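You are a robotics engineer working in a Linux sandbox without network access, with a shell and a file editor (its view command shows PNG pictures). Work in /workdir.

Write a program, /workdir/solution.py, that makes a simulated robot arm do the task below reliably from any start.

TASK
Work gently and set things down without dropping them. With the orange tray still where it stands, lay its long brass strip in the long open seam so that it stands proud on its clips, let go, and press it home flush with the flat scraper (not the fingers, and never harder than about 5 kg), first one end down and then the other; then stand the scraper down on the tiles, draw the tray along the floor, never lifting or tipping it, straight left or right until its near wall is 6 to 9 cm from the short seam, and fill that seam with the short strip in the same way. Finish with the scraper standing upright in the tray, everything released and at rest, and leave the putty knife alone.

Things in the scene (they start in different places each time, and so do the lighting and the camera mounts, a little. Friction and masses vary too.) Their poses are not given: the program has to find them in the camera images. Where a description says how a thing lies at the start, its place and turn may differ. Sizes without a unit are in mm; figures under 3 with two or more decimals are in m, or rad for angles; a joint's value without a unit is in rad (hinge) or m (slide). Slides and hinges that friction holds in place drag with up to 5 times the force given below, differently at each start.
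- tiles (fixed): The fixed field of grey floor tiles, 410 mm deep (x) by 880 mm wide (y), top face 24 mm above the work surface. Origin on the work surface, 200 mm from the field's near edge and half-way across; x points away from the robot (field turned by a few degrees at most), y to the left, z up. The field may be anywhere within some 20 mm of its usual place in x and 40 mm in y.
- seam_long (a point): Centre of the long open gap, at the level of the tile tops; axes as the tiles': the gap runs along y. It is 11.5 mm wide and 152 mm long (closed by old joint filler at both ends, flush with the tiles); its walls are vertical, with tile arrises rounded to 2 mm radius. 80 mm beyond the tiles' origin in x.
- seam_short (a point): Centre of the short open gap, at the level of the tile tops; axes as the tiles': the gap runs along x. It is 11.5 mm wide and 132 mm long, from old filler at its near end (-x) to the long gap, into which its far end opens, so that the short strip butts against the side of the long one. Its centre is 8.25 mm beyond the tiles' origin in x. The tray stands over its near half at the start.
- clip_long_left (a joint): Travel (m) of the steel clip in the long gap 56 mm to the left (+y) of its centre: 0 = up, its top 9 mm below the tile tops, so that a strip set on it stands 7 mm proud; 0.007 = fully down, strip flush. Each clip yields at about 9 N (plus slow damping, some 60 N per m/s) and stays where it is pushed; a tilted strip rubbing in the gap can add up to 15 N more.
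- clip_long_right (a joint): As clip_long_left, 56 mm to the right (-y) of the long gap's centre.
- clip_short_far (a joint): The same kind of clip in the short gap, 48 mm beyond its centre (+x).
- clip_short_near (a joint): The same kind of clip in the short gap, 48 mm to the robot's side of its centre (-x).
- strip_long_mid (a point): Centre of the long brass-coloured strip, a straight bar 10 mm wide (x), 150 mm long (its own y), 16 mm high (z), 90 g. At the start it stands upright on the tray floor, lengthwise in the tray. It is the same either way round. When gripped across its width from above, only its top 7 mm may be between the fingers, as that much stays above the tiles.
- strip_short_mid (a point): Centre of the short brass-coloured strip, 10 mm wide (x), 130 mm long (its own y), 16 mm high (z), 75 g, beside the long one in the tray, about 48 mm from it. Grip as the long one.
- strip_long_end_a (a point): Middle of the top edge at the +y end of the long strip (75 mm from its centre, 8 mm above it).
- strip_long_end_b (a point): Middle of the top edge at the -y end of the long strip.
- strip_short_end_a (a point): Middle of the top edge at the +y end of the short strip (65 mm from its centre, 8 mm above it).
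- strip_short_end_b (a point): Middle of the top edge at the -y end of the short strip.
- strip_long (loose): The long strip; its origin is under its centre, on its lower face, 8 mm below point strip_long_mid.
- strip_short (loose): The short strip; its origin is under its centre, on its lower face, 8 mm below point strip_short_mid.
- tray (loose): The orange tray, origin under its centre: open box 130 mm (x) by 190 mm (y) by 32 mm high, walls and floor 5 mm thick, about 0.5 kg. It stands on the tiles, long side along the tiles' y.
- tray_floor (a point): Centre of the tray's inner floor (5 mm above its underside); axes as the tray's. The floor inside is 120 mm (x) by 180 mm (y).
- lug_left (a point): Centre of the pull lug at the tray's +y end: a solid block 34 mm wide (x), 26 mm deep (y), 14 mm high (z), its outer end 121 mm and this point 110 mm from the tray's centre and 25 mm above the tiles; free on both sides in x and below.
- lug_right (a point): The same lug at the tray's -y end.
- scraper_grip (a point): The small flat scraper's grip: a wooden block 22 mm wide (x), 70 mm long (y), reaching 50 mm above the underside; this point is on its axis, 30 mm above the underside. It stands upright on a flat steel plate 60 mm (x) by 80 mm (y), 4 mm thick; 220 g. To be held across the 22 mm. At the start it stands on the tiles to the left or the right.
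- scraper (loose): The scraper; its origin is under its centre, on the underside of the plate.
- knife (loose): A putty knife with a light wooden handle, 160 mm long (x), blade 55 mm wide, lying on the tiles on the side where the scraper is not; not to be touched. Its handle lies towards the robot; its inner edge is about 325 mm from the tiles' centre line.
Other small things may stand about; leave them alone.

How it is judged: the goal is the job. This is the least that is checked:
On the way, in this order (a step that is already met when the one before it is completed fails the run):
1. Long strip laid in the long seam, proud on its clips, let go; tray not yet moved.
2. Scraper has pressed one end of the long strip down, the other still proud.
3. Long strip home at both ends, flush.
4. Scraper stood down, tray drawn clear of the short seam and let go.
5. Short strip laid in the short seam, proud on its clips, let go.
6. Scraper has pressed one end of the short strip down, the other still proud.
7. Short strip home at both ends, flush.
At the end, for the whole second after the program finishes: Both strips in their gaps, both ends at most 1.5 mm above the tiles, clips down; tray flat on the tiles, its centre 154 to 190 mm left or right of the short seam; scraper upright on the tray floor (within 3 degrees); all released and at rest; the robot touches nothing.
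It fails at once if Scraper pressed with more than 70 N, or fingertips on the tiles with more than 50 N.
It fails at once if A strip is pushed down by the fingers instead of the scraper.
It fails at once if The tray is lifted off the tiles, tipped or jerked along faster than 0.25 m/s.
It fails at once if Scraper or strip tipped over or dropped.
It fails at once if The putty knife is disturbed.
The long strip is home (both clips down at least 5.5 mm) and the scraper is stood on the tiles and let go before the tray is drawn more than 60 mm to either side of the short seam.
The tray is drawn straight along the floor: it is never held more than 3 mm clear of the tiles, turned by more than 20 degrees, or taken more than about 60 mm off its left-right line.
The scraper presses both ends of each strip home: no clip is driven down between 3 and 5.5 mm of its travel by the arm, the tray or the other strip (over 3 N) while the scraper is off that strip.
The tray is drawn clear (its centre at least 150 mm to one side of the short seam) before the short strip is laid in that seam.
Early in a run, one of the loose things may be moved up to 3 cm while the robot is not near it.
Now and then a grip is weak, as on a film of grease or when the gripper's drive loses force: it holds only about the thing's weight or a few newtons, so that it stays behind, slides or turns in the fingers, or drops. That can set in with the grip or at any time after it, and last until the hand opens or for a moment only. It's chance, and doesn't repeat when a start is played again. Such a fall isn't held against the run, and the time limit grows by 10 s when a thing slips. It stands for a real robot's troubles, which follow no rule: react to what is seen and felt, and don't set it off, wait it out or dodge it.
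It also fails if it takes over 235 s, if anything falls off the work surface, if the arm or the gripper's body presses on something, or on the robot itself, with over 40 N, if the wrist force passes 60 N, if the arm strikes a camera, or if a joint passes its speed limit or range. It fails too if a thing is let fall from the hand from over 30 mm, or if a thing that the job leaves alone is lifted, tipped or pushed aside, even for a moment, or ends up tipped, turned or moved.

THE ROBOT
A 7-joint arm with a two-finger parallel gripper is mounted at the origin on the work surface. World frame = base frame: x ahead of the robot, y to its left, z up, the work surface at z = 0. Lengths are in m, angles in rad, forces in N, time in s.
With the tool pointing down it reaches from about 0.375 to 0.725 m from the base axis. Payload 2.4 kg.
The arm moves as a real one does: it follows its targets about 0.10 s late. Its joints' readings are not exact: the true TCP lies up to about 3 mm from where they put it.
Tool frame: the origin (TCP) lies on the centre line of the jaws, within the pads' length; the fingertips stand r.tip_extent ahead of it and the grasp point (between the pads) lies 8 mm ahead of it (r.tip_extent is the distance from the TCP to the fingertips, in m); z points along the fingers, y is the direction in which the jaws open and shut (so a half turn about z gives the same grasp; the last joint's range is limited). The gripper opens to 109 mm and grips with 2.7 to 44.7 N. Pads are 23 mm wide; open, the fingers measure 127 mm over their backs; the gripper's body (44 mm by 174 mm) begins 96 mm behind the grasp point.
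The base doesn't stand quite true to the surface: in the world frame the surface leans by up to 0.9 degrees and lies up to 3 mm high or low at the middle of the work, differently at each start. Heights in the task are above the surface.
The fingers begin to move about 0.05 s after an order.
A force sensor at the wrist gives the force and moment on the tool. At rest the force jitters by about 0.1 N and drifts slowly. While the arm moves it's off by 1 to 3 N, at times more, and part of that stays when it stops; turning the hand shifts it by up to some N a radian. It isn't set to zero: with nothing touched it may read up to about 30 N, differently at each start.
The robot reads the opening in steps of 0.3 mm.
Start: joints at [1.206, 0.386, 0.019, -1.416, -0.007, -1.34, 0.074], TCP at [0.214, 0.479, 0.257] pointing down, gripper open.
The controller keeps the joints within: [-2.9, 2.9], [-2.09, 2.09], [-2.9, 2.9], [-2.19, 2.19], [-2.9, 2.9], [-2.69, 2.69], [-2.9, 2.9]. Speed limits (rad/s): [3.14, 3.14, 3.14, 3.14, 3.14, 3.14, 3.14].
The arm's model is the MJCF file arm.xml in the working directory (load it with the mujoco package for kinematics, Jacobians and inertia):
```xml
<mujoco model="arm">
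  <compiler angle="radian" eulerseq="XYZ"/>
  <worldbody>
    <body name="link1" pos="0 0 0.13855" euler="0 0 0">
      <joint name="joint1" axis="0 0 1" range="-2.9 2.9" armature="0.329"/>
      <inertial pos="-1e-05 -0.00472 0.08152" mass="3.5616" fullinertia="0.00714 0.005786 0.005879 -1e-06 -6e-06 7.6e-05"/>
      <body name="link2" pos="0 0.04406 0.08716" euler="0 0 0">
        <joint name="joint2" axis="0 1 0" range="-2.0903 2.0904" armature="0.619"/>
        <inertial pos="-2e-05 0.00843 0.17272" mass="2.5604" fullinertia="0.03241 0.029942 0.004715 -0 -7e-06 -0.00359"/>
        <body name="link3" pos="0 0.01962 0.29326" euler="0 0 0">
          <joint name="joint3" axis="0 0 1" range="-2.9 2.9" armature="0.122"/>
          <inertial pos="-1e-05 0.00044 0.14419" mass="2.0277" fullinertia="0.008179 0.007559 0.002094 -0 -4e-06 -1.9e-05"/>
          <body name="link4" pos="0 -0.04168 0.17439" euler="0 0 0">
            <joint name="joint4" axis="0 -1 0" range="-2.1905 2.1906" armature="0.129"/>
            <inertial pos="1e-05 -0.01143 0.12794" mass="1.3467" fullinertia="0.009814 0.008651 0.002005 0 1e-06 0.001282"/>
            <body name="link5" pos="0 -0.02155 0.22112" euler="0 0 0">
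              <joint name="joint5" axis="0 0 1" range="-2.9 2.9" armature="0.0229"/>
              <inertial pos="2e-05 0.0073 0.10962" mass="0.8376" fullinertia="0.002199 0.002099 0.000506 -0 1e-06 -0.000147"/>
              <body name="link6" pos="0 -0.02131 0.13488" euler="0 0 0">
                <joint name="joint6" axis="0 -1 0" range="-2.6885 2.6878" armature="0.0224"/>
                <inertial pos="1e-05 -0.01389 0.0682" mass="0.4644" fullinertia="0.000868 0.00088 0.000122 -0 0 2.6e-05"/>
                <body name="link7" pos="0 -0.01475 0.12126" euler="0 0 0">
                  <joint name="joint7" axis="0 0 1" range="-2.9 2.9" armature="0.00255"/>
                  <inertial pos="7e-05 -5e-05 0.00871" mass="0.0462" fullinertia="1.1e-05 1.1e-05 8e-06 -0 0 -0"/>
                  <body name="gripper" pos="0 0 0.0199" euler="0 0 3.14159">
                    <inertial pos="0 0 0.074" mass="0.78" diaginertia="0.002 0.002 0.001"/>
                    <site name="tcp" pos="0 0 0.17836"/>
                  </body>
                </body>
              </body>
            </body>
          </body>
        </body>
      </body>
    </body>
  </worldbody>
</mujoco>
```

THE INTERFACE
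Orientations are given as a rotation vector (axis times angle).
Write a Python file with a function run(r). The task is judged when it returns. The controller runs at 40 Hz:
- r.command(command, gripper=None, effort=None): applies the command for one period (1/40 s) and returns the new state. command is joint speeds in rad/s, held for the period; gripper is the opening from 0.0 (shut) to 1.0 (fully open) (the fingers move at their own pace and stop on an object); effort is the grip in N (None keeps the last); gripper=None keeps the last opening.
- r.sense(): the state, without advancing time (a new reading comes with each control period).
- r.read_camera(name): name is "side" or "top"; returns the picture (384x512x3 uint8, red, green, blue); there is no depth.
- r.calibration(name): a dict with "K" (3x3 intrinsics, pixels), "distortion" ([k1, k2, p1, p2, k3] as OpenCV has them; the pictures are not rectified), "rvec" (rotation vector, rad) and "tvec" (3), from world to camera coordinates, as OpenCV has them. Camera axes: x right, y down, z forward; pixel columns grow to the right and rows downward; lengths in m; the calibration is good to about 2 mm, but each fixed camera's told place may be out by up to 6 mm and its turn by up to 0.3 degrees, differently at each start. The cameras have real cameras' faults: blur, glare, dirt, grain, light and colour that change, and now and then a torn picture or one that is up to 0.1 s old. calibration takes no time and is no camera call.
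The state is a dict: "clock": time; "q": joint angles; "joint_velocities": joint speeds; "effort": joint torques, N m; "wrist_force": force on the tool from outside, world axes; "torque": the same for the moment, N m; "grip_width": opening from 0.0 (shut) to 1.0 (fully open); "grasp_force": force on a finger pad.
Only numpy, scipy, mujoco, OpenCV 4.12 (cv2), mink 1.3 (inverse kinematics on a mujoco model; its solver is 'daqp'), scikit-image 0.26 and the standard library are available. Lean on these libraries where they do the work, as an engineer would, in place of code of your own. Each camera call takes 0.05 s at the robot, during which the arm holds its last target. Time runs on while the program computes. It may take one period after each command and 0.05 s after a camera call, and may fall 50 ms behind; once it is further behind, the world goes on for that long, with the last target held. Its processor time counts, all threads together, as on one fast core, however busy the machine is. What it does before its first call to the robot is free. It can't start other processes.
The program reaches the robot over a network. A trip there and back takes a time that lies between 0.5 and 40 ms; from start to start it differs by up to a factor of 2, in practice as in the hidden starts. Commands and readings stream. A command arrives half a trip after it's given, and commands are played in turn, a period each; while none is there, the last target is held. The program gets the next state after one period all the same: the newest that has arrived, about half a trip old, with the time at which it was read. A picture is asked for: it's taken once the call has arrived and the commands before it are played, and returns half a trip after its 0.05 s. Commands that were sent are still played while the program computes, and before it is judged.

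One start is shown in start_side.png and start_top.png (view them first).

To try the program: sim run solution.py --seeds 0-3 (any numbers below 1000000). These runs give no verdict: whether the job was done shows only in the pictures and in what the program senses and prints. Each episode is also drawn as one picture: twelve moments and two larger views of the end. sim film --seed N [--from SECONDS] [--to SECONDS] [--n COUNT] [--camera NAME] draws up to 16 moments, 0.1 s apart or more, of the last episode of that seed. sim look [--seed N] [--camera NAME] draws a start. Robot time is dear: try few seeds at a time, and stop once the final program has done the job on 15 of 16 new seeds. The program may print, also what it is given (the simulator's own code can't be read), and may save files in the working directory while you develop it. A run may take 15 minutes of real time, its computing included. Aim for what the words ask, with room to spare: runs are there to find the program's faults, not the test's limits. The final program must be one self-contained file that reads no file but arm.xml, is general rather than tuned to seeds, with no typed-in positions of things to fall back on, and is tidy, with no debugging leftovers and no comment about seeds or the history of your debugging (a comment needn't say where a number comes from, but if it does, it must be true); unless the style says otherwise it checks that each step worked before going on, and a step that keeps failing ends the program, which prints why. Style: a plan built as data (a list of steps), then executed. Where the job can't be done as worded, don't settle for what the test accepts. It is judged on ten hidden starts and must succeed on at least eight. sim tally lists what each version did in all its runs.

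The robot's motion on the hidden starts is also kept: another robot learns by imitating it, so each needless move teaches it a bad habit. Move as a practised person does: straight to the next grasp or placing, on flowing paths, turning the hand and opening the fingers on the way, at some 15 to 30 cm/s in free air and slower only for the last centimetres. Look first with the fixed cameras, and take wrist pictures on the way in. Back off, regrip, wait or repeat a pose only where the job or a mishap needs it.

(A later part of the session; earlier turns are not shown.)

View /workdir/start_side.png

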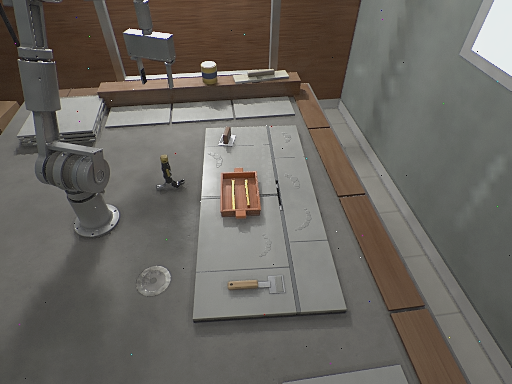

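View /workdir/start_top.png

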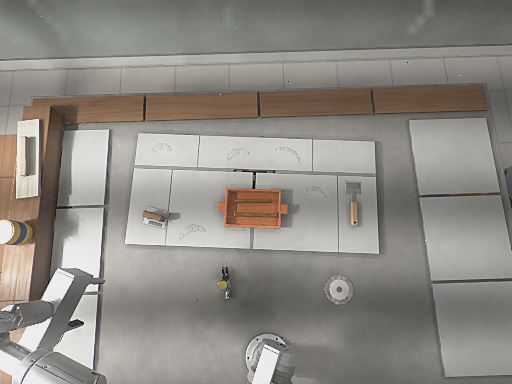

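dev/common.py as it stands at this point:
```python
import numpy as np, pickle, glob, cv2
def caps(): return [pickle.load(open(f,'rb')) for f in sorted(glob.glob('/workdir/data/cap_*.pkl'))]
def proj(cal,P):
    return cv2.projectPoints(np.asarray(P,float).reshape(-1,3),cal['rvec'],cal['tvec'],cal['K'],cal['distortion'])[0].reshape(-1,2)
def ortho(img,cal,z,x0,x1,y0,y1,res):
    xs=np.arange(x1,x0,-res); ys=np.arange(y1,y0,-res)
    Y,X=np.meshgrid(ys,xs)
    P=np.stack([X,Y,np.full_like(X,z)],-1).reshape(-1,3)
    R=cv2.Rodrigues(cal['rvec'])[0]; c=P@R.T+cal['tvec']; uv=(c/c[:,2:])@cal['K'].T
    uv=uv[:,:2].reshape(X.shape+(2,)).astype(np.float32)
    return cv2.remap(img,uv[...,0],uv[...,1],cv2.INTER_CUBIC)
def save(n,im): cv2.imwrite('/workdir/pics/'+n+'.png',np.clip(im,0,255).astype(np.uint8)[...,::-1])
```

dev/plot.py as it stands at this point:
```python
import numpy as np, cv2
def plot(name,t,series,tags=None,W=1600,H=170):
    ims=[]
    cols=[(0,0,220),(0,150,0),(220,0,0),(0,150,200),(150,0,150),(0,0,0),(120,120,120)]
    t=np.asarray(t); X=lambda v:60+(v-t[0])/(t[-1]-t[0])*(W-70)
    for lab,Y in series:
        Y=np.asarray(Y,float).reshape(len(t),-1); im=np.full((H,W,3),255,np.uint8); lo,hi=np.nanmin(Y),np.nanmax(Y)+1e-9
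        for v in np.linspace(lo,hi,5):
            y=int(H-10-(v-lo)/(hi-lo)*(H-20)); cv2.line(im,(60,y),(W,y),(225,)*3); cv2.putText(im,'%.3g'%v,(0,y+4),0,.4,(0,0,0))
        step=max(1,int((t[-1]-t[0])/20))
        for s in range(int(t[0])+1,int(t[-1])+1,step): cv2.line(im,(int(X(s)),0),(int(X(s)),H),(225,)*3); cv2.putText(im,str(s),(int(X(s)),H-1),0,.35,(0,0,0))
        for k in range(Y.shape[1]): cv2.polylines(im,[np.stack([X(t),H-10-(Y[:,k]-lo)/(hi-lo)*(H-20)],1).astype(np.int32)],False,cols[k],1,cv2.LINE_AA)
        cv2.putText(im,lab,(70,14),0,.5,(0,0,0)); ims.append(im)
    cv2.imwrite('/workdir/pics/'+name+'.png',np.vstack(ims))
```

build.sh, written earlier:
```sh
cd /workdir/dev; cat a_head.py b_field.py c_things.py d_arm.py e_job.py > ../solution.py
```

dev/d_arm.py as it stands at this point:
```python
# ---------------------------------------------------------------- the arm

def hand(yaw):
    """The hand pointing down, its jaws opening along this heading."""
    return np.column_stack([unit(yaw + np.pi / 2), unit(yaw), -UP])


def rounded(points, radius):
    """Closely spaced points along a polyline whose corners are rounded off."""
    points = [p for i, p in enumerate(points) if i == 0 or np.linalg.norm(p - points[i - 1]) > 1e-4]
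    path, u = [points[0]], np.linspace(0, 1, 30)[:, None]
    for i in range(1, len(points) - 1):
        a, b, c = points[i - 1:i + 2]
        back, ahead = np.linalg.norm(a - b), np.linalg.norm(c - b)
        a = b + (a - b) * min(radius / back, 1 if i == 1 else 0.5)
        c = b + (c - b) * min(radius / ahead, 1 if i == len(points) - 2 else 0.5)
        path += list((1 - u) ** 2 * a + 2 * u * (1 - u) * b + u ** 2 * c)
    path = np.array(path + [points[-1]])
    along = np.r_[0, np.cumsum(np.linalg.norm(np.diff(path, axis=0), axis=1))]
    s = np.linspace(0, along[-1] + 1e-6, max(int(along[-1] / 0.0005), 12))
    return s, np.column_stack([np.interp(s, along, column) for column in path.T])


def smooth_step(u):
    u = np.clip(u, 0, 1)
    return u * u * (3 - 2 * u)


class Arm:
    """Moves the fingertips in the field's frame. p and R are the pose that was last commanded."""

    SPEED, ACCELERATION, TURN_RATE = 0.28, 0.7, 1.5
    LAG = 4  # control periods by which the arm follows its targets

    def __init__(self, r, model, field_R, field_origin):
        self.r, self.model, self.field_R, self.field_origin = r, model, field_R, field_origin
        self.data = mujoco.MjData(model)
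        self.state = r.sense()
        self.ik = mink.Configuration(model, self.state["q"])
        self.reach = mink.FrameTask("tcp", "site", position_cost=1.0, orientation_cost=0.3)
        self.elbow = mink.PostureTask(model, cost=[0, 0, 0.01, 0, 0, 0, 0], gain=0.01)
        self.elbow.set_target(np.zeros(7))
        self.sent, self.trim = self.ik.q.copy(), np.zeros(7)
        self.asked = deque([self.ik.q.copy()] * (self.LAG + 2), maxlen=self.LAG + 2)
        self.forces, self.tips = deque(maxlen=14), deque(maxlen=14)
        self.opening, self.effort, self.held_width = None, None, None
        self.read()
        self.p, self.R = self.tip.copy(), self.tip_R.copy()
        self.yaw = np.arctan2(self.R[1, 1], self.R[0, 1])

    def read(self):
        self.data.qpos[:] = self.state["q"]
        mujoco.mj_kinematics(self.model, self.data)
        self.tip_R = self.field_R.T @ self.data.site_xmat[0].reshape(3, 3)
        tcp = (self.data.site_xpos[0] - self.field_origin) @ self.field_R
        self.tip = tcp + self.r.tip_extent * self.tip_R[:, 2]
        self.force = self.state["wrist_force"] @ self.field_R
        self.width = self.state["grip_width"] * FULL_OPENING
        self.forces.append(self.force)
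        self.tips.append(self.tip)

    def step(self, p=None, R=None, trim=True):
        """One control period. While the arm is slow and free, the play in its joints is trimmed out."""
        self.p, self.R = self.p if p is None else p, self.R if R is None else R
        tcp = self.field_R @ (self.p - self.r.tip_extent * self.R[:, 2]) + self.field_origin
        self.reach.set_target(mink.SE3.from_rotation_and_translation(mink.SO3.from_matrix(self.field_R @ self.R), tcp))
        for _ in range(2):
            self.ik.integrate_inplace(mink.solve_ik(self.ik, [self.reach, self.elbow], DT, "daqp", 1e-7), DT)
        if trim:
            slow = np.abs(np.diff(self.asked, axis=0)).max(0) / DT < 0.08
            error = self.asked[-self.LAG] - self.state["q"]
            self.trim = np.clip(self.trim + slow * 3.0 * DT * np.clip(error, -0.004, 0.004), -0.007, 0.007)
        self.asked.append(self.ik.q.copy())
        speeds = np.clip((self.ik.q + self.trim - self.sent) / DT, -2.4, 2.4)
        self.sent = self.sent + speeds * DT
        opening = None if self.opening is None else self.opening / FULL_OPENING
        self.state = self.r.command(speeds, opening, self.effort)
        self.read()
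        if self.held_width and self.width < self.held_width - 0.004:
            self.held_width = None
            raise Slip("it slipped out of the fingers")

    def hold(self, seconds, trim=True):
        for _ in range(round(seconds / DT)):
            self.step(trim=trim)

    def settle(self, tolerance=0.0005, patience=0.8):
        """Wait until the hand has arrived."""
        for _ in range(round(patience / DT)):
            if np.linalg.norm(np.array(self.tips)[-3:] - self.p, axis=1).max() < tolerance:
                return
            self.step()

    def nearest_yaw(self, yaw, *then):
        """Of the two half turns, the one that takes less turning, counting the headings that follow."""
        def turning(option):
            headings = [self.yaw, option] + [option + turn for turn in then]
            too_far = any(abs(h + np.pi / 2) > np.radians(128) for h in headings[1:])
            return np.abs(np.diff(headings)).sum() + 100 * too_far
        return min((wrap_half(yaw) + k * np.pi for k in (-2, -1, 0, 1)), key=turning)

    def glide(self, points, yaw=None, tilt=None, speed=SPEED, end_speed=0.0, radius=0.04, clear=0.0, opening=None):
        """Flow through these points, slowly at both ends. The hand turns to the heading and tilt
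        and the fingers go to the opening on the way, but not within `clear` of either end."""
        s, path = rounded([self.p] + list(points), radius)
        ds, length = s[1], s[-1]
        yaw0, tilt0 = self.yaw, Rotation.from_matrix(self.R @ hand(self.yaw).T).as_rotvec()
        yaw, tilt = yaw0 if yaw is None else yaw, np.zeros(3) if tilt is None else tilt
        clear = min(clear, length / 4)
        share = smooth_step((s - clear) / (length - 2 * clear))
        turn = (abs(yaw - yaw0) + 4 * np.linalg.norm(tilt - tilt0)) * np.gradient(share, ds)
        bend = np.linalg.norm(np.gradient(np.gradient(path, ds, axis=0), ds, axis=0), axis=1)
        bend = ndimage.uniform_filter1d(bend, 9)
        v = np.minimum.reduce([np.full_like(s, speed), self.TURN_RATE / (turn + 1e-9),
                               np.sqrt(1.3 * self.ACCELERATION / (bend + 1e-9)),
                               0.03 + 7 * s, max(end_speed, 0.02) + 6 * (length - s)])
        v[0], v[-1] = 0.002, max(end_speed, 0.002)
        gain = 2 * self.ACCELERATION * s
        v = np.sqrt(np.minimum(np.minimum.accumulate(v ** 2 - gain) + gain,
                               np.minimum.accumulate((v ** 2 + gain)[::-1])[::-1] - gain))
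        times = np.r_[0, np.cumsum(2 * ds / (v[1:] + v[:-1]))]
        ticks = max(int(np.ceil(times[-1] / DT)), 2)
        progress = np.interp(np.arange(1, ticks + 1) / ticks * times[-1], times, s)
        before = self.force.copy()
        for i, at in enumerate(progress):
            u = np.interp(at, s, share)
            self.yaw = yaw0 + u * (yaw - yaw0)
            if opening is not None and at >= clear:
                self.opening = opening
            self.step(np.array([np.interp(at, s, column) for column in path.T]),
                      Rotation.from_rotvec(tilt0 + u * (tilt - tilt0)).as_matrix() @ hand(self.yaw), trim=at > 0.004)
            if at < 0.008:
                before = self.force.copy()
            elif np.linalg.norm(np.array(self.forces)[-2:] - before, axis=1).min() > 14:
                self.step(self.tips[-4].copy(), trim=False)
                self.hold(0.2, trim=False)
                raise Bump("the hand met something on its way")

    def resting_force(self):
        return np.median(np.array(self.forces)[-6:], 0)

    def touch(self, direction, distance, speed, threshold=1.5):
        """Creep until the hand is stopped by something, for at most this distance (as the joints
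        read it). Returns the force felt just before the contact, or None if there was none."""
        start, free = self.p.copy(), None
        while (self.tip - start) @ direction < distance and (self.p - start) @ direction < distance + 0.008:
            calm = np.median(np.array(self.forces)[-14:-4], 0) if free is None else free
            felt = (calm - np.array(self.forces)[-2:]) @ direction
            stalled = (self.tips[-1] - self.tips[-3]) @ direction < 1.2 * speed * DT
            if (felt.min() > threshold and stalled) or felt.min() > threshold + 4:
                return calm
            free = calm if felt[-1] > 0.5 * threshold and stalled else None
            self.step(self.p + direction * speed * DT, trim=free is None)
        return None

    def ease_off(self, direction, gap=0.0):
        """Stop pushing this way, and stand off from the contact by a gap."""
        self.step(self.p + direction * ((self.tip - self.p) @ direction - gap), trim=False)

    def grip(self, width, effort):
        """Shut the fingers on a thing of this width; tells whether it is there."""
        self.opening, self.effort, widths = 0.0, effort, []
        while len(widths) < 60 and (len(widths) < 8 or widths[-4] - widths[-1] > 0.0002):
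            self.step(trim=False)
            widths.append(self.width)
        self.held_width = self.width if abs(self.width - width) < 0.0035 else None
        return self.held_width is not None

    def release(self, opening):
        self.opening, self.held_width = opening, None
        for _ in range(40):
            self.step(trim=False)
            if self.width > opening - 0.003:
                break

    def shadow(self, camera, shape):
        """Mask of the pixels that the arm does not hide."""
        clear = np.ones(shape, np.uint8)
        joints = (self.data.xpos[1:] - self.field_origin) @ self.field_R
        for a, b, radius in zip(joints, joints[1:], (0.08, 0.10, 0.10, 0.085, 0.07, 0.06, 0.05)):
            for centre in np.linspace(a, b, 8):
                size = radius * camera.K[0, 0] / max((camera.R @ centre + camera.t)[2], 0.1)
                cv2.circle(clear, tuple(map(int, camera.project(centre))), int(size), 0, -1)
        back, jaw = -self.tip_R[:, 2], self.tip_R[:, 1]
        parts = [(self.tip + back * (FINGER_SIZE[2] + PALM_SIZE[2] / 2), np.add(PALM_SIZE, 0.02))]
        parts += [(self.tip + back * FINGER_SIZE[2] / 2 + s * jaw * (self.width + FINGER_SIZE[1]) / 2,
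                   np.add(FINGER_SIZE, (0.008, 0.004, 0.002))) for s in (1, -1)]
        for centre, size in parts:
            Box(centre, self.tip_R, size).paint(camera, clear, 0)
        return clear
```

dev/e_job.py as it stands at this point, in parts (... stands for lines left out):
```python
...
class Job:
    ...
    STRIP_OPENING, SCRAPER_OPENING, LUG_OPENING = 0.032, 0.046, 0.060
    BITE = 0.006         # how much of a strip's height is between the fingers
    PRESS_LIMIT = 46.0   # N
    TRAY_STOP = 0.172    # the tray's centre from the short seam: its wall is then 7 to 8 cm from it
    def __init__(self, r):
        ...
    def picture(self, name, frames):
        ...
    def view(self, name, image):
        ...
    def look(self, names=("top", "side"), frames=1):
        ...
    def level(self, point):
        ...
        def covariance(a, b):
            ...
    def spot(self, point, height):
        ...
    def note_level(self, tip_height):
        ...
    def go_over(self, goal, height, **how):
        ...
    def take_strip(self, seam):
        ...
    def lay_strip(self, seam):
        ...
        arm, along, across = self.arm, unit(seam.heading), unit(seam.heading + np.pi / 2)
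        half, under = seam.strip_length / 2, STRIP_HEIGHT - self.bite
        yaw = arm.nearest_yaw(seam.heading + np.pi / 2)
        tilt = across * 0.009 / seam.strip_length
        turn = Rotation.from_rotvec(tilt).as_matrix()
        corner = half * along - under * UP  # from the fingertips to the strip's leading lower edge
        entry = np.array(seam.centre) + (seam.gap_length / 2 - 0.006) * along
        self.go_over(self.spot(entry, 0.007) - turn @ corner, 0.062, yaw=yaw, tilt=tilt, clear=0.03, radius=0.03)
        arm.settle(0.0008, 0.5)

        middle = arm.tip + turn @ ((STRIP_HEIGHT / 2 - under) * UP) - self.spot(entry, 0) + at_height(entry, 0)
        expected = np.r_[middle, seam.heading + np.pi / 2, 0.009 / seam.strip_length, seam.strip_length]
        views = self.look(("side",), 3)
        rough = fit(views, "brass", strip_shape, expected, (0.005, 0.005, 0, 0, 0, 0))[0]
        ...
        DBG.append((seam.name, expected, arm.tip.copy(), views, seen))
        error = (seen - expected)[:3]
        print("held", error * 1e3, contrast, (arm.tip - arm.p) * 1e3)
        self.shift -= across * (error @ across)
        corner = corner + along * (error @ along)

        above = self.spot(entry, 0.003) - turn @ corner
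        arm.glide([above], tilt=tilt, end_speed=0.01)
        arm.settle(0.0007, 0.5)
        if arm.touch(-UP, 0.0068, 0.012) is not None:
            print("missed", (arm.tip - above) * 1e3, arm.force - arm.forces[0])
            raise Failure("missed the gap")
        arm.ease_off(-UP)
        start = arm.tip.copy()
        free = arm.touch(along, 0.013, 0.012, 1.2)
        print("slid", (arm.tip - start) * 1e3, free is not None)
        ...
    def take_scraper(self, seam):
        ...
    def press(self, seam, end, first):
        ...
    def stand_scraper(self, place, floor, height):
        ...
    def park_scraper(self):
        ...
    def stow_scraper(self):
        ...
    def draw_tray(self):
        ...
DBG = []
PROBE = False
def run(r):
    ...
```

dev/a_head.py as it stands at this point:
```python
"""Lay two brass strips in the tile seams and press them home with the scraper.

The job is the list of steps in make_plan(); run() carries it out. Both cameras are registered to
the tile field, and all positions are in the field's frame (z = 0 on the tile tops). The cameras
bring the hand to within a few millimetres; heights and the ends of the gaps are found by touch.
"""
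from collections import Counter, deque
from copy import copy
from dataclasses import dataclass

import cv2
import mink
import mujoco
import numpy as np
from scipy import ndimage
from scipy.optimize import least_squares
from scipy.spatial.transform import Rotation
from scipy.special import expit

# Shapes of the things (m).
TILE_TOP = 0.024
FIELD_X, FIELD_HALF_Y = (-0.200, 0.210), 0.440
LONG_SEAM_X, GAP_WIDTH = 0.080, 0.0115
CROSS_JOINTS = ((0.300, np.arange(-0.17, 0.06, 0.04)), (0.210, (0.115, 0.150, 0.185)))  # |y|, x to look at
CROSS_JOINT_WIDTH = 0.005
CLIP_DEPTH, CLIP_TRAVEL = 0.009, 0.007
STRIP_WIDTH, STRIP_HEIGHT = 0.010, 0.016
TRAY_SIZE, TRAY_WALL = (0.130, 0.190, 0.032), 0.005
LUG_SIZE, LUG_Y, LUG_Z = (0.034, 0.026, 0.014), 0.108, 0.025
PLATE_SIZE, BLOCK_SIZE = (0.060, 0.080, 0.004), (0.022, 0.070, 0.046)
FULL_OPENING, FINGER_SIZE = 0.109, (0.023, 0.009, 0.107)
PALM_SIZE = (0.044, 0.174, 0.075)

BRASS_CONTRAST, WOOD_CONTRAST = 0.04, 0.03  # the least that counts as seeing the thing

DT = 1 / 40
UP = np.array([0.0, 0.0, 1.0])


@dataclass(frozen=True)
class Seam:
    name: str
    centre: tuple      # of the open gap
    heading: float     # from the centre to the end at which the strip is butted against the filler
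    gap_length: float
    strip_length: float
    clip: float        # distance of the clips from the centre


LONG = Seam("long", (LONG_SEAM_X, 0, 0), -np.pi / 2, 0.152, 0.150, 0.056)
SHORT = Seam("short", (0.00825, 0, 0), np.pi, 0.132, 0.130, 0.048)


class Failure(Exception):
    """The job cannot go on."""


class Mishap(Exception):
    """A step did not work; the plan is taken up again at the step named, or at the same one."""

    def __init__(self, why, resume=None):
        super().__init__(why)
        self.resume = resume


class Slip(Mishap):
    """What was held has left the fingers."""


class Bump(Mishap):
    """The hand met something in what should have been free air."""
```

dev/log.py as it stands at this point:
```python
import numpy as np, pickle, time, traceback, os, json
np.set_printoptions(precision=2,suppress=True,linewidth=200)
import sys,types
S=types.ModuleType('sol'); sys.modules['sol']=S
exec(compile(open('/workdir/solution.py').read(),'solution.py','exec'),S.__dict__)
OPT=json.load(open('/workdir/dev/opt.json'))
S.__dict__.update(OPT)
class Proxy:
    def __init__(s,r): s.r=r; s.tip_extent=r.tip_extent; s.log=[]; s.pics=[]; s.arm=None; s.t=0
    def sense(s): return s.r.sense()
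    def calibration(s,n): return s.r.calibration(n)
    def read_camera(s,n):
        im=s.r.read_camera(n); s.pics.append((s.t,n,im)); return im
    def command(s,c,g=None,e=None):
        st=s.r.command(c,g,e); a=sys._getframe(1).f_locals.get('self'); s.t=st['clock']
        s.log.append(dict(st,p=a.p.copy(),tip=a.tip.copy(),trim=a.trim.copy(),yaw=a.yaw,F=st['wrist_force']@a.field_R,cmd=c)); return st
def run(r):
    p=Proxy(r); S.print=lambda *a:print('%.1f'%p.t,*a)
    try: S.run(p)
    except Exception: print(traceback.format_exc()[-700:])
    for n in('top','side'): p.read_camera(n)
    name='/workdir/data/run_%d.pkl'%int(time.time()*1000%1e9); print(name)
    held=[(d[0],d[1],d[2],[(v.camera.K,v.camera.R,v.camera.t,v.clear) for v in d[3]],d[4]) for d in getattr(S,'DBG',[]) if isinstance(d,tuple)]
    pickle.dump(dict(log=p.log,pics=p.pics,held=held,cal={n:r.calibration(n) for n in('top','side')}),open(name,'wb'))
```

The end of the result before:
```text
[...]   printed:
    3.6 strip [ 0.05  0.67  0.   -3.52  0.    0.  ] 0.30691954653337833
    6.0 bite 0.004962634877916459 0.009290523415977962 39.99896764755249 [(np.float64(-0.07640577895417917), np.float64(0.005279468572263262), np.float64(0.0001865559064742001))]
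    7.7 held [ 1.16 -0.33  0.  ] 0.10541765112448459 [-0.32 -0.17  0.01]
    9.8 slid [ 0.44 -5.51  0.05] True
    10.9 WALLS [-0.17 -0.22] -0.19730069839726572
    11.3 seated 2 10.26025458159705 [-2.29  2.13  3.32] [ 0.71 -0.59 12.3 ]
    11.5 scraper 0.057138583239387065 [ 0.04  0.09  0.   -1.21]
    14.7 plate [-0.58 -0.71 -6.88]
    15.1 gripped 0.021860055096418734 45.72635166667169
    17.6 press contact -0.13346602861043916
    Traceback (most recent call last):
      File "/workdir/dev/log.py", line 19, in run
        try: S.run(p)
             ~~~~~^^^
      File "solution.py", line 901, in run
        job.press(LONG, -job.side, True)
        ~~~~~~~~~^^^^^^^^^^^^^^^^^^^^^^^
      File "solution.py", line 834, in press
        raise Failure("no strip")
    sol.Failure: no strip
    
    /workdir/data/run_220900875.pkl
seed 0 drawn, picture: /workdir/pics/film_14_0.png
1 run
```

```bash
cd /workdir/dev; cat > tr.py <<'E'
import sys
from common import *; from plot import plot
f=sorted(glob.glob('../data/run_*.pkl'),key=lambda f:__import__('os').path.getmtime(f))[int(sys.argv[3]) if len(sys.argv)>3 else -1]
D=pickle.load(open(f,'rb')); a,b=float(sys.argv[1]),float(sys.argv[2])
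log=[l for l in D['log'] if a<=l['clock']<=b]; A=lambda k:np.array([l[k] for l in log]); t=A('clock')
P,T=A('p')*1e3,A('tip')*1e3
plot('a',t,[(n,np.c_[P[:,i],T[:,i]]) for i,n in enumerate('xyz')]+[('F',A('F')-np.median(A('F')[:10],0)),('M',A('torque')-A('torque')[0]),('width,grasp',np.c_[A('grip_width')*109,A('grasp_force')]),('speed',np.r_[0,np.linalg.norm(np.diff(T,axis=0),axis=1)/np.diff(t)])])
E
python tr.py 7.3 11.6; cd ..; sim film --seed 0 --from 5 --to 18 --n 12
```

View /workdir/pics/a.png

View /workdir/pics/film_14_0.png

```text
picture: /workdir/pics/part_0_0.png
```

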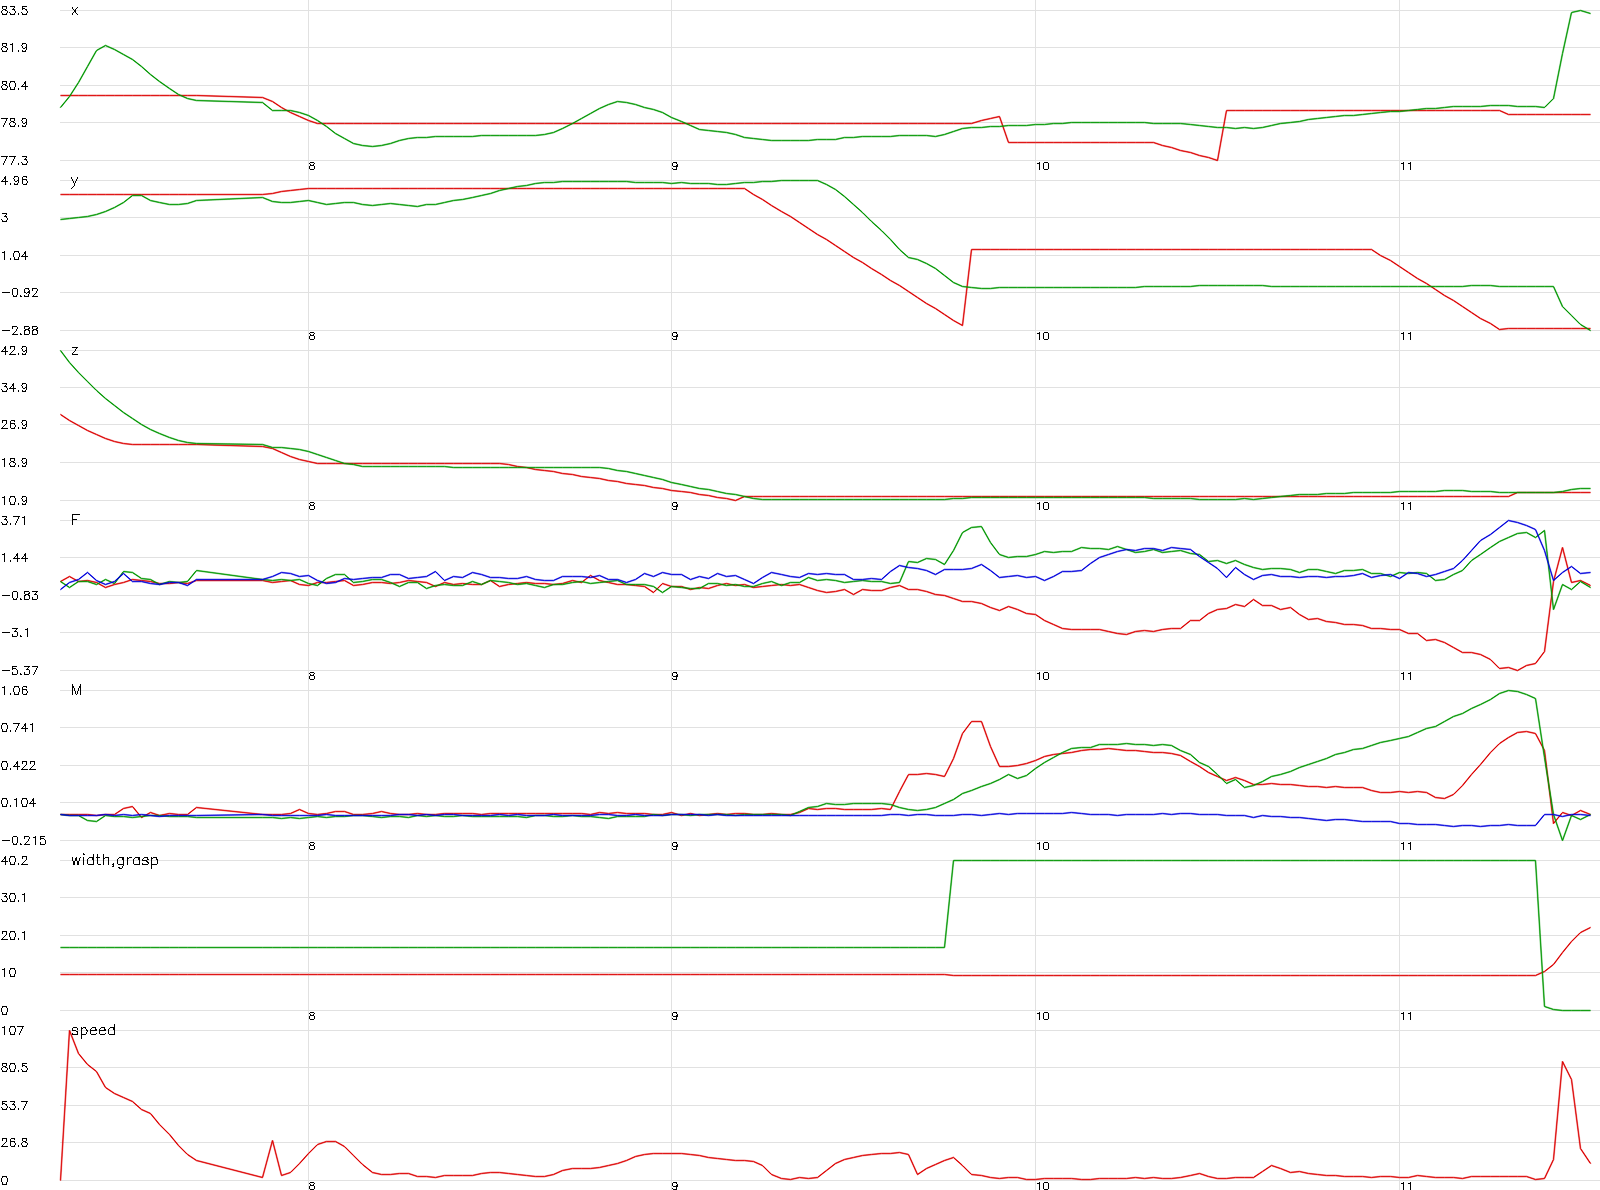

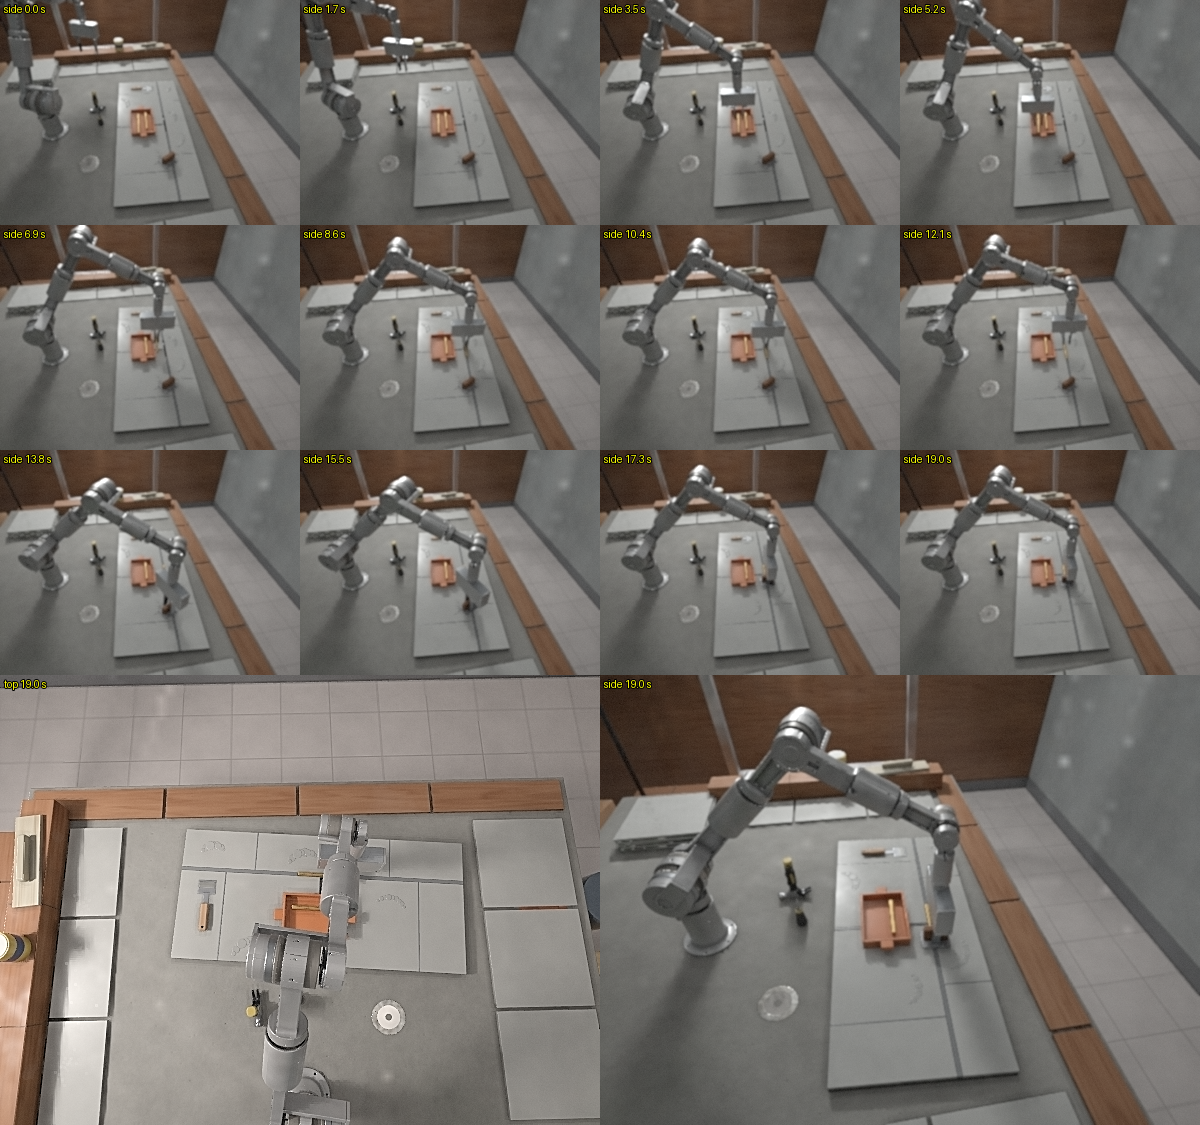

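```bash
cd /workdir/dev; cat > tj.py <<'E'
import sys
from common import *; from plot import plot
f=sorted(glob.glob('../data/run_*.pkl'),key=lambda f:__import__('os').path.getmtime(f))[-1]
D=pickle.load(open(f,'rb')); a,b=float(sys.argv[1]),float(sys.argv[2])
log=D['log']; A=lambda k:np.array([l[k] for l in log]); t=A('clock'); sent=log[0]['q']+np.cumsum(A('cmd'),0)/40; q=A('q'); k=(t>a)&(t<b)
sd=np.roll(sent,4,0)*.7+.3*np.roll(sent,3,0); v=np.gradient(q,axis=0)*40
plot('a',t[k],[('j%d sent-q, trim, v'%(j+1),np.c_[np.clip((sd-q)[k,j]*1e3,-8,8),A('trim')[k,j]*1e3,np.clip(v[k,j]*100,-3,3)]) for j in range(7)]+[('eff2,4',(A('effort')[k]-A('effort')[k].mean(0))[:,[1,3]])],H=150)
E
python tj.py 3 15.5
```

View /workdir/pics/a.png

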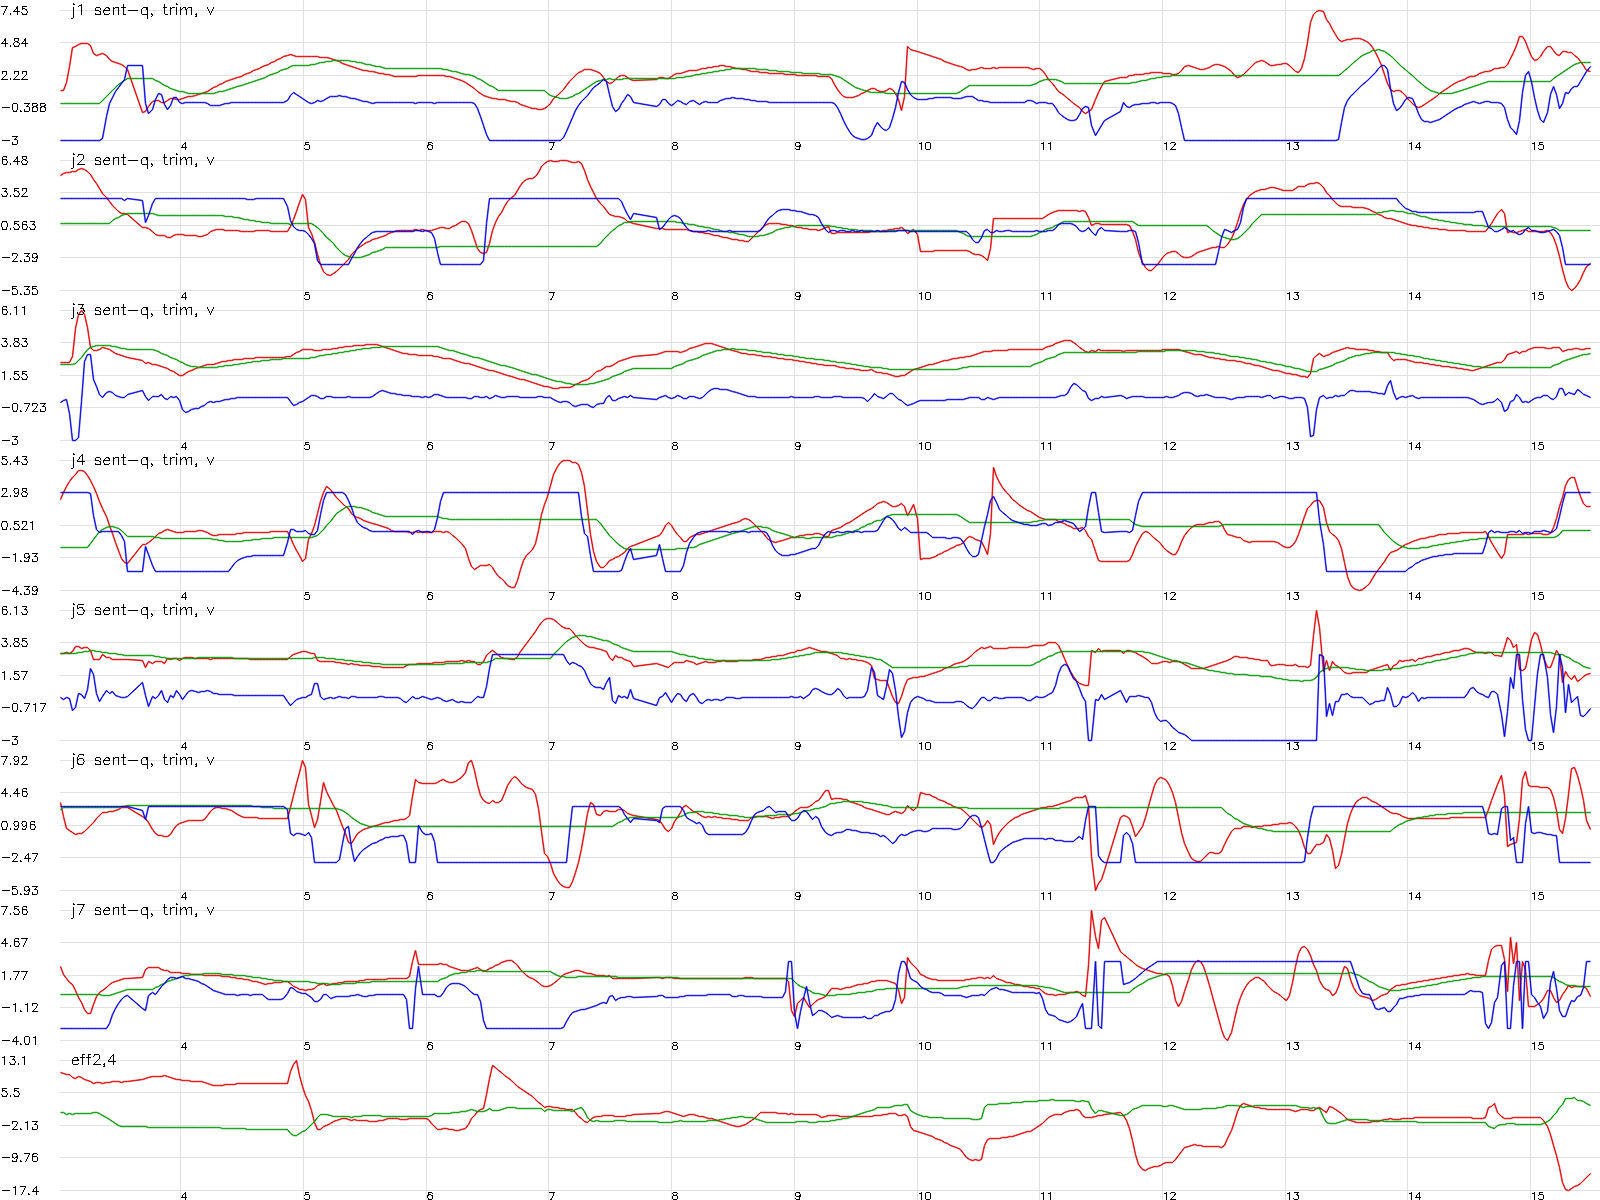

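```bash
cd /workdir/dev; python - <<'E'
import re
s=open('d_arm.py').read()
s=s.replace('''        self.sent, self.trim = self.ik.q.copy(), np.zeros(7)
        self.asked = deque([self.ik.q.copy()] * (self.LAG + 2), maxlen=self.LAG + 2)
''','''        self.sent = self.ik.q.copy()
''')
s=s.replace('''        self.ik = mink.Configuration(model, self.state["q"])''','''        # The first reading lies somewhere in the joints' play; the controller's target is the start pose.
        self.ik = mink.Configuration(model, self.state["q"] + np.clip(START_JOINTS - self.state["q"], -0.004, 0.004))''')
a=s.index('        if trim:'); b=s.index('        speeds =')
s=s[:a]+s[b:]
s=s.replace(" + self.trim - "," - ").replace("One control period. While the arm is slow and free, the play in its joints is trimmed out.","One control period.")
s=s.replace("    LAG = 4  # control periods by which the arm follows its targets\n","")
s=s.replace(", trim=True","").replace(", trim=False","").replace("trim=False","").replace("trim=trim","").replace(", trim=at > 0.004","").replace(", trim=free is None","")
open('d_arm.py','w').write(s)
s=open('e_job.py').read().replace(", trim=False","")
s=s.replace("self.spot(entry, 0.007)","self.spot(entry, 0.009)")
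s=s.replace('''        arm.glide([above], tilt=tilt, end_speed=0.01)
        arm.settle(0.0007, 0.5)
        if arm.touch(-UP, 0.0068, 0.012)''','''        arm.glide([above + 0.002 * UP, above], tilt=tilt, speed=0.015, end_speed=0.012)
        if arm.touch(-UP, 0.0062, 0.012)''')
open('e_job.py','w').write(s)
s=open('a_head.py').read().replace("DT = 1 / 40","START_JOINTS = np.array([1.206, 0.386, 0.019, -1.416, -0.007, -1.340, 0.074])\nDT = 1 / 40");open('a_head.py','w').write(s)
s=open('log.py').read().replace("trim=a.trim.copy(),","");open('log.py','w').write(s)
E
echo '{"PROBE":false}' > opt.json; sh build.sh; cd ..; sim run dev/log.py --seeds 0; cd dev; python tr.py 7.3 13
```

View /workdir/pics/a.png

```text
seed 0: ran (50.97 s, 0.38 s of it while the program computed)
  peaks (forces smoothed over 0.04 s; joint_speed as a share of its limit): {'wrist_N': 29.48, 'joint_speed': 0.49}
  printed:
    3.6 strip [ 0.06  0.66  0.   -3.61  0.    0.  ] 0.3068435015792386
    6.0 bite 0.005983911663911871 0.009290523415977962 39.99307930469513 [(np.float64(-0.07628226667301537), np.float64(0.005651869246177863), np.float64(0.00018221365892925282))]
    8.0 held [ 1.35 -1.01  0.  ] 0.10434513102081594 [0.19 0.51 0.29]
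    9.9 slid [-0.37 -5.07  0.09] True
    11.4 seated 63 0.20272988600821645 [-0.37  0.99  3.14] [-1.66  0.74  1.22]
    11.7 scraper 0.05749280592974494 [ 0.13  0.13  0.   -0.26]
    14.4 plate [0.42 0.71 0.75]
    14.8 gripped 0.021860055096418734 43.95128554126927
    16.9 press contact 7.069927436862396
    17.7 pressed [[7.0, 8.5], [6.9, 11.5], [6.4, 13.6], [5.9, 15.3], [5.2, 15.8], [4.5, 16.7], [3.7, 18.0], [2.9, 18.8], [2.0, 19.8], [1.1, 20.5], [0.9, 26.1], [0.8, 30.0]]
    19.7 press contact 7.056549505543069
    20.4 pressed [[6.7, 9.1], [5.7, 9.1], [4.7, 9.0], [3.6, 9.0], [2.4, 8.9], [1.3, 9.1], [0.2, 9.7], [0.1, 14.8], [0.0, 18.7]]
    22.0 stood [0.11 0.2  0.19]
    22.3 tray [ 0.82 -2.38 -4.09]
    27.9 drawn [ 1.82  1.71 -1.01] -4.429716198859032e-05
    30.8 strip [  0.95   2.09   0.   -17.15   0.     0.  ] 0.19022693277600622
    32.1 bite 0.005809773359896832 0.009290523415977962 39.994622468948364 [(np.float64(-0.07628226667301537), np.float64(0.005651869246177863), np.float64(0.00018221365892925282)), (np.float64(0.07699030735894373), np.float64(0.0007414381572585019), np.float64(0.00036630444609447)), (np.float64(0.054630990555706485), np.float64(-0.24444093199768893), np.float64(0.0010684561912198548)), (np.float64(0.0870956813571354), np.float64(0.14020002626500472), np.float64(0.000244382688869213))]
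    34.4 held [-0.11  1.95  0.  ] 0.17227118499622707 [ 0.13 -0.26  0.52]
    36.4 slid [-5.07  0.03  0.34] True
    36.9 seated 23 8.203690307081185 [2.14 1.14 2.38] [-0.2   0.02  9.39]
    37.1 scraper 0.04164083895373941 [   1.31   -1.73    0.   3130.27]
    39.5 plate [ 0.35 -0.38 -0.22]
    39.8 gripped 0.021860055096418734 46.47916909612832
    42.3 press contact 6.200731701762082
    43.1 pressed [[6.1, 5.3], [5.2, 5.2], [4.5, 11.5], [4.2, 13.7], [3.6, 15.4], [2.9, 15.9], [2.0, 16.2], [1.0, 16.8], [0.1, 16.8], [-0.9, 17.9], [-1.1, 23.7], [-1.2, 28.0]]
    45.2 press contact 4.24837509489545
    45.9 pressed [[3.8, 11.7], [2.9, 11.9], [1.8, 11.7], [0.7, 11.9], [-0.4, 11.9], [-1.5, 11.9], [-2.6, 16.7], [-2.7, 21.9], [-2.8, 27.8]]
    48.4 stood [ 0.39  0.81 -0.98]
    /workdir/data/run_221013956.pkl
seed 0 drawn, picture: /workdir/pics/film_15_0.png
1 run
```

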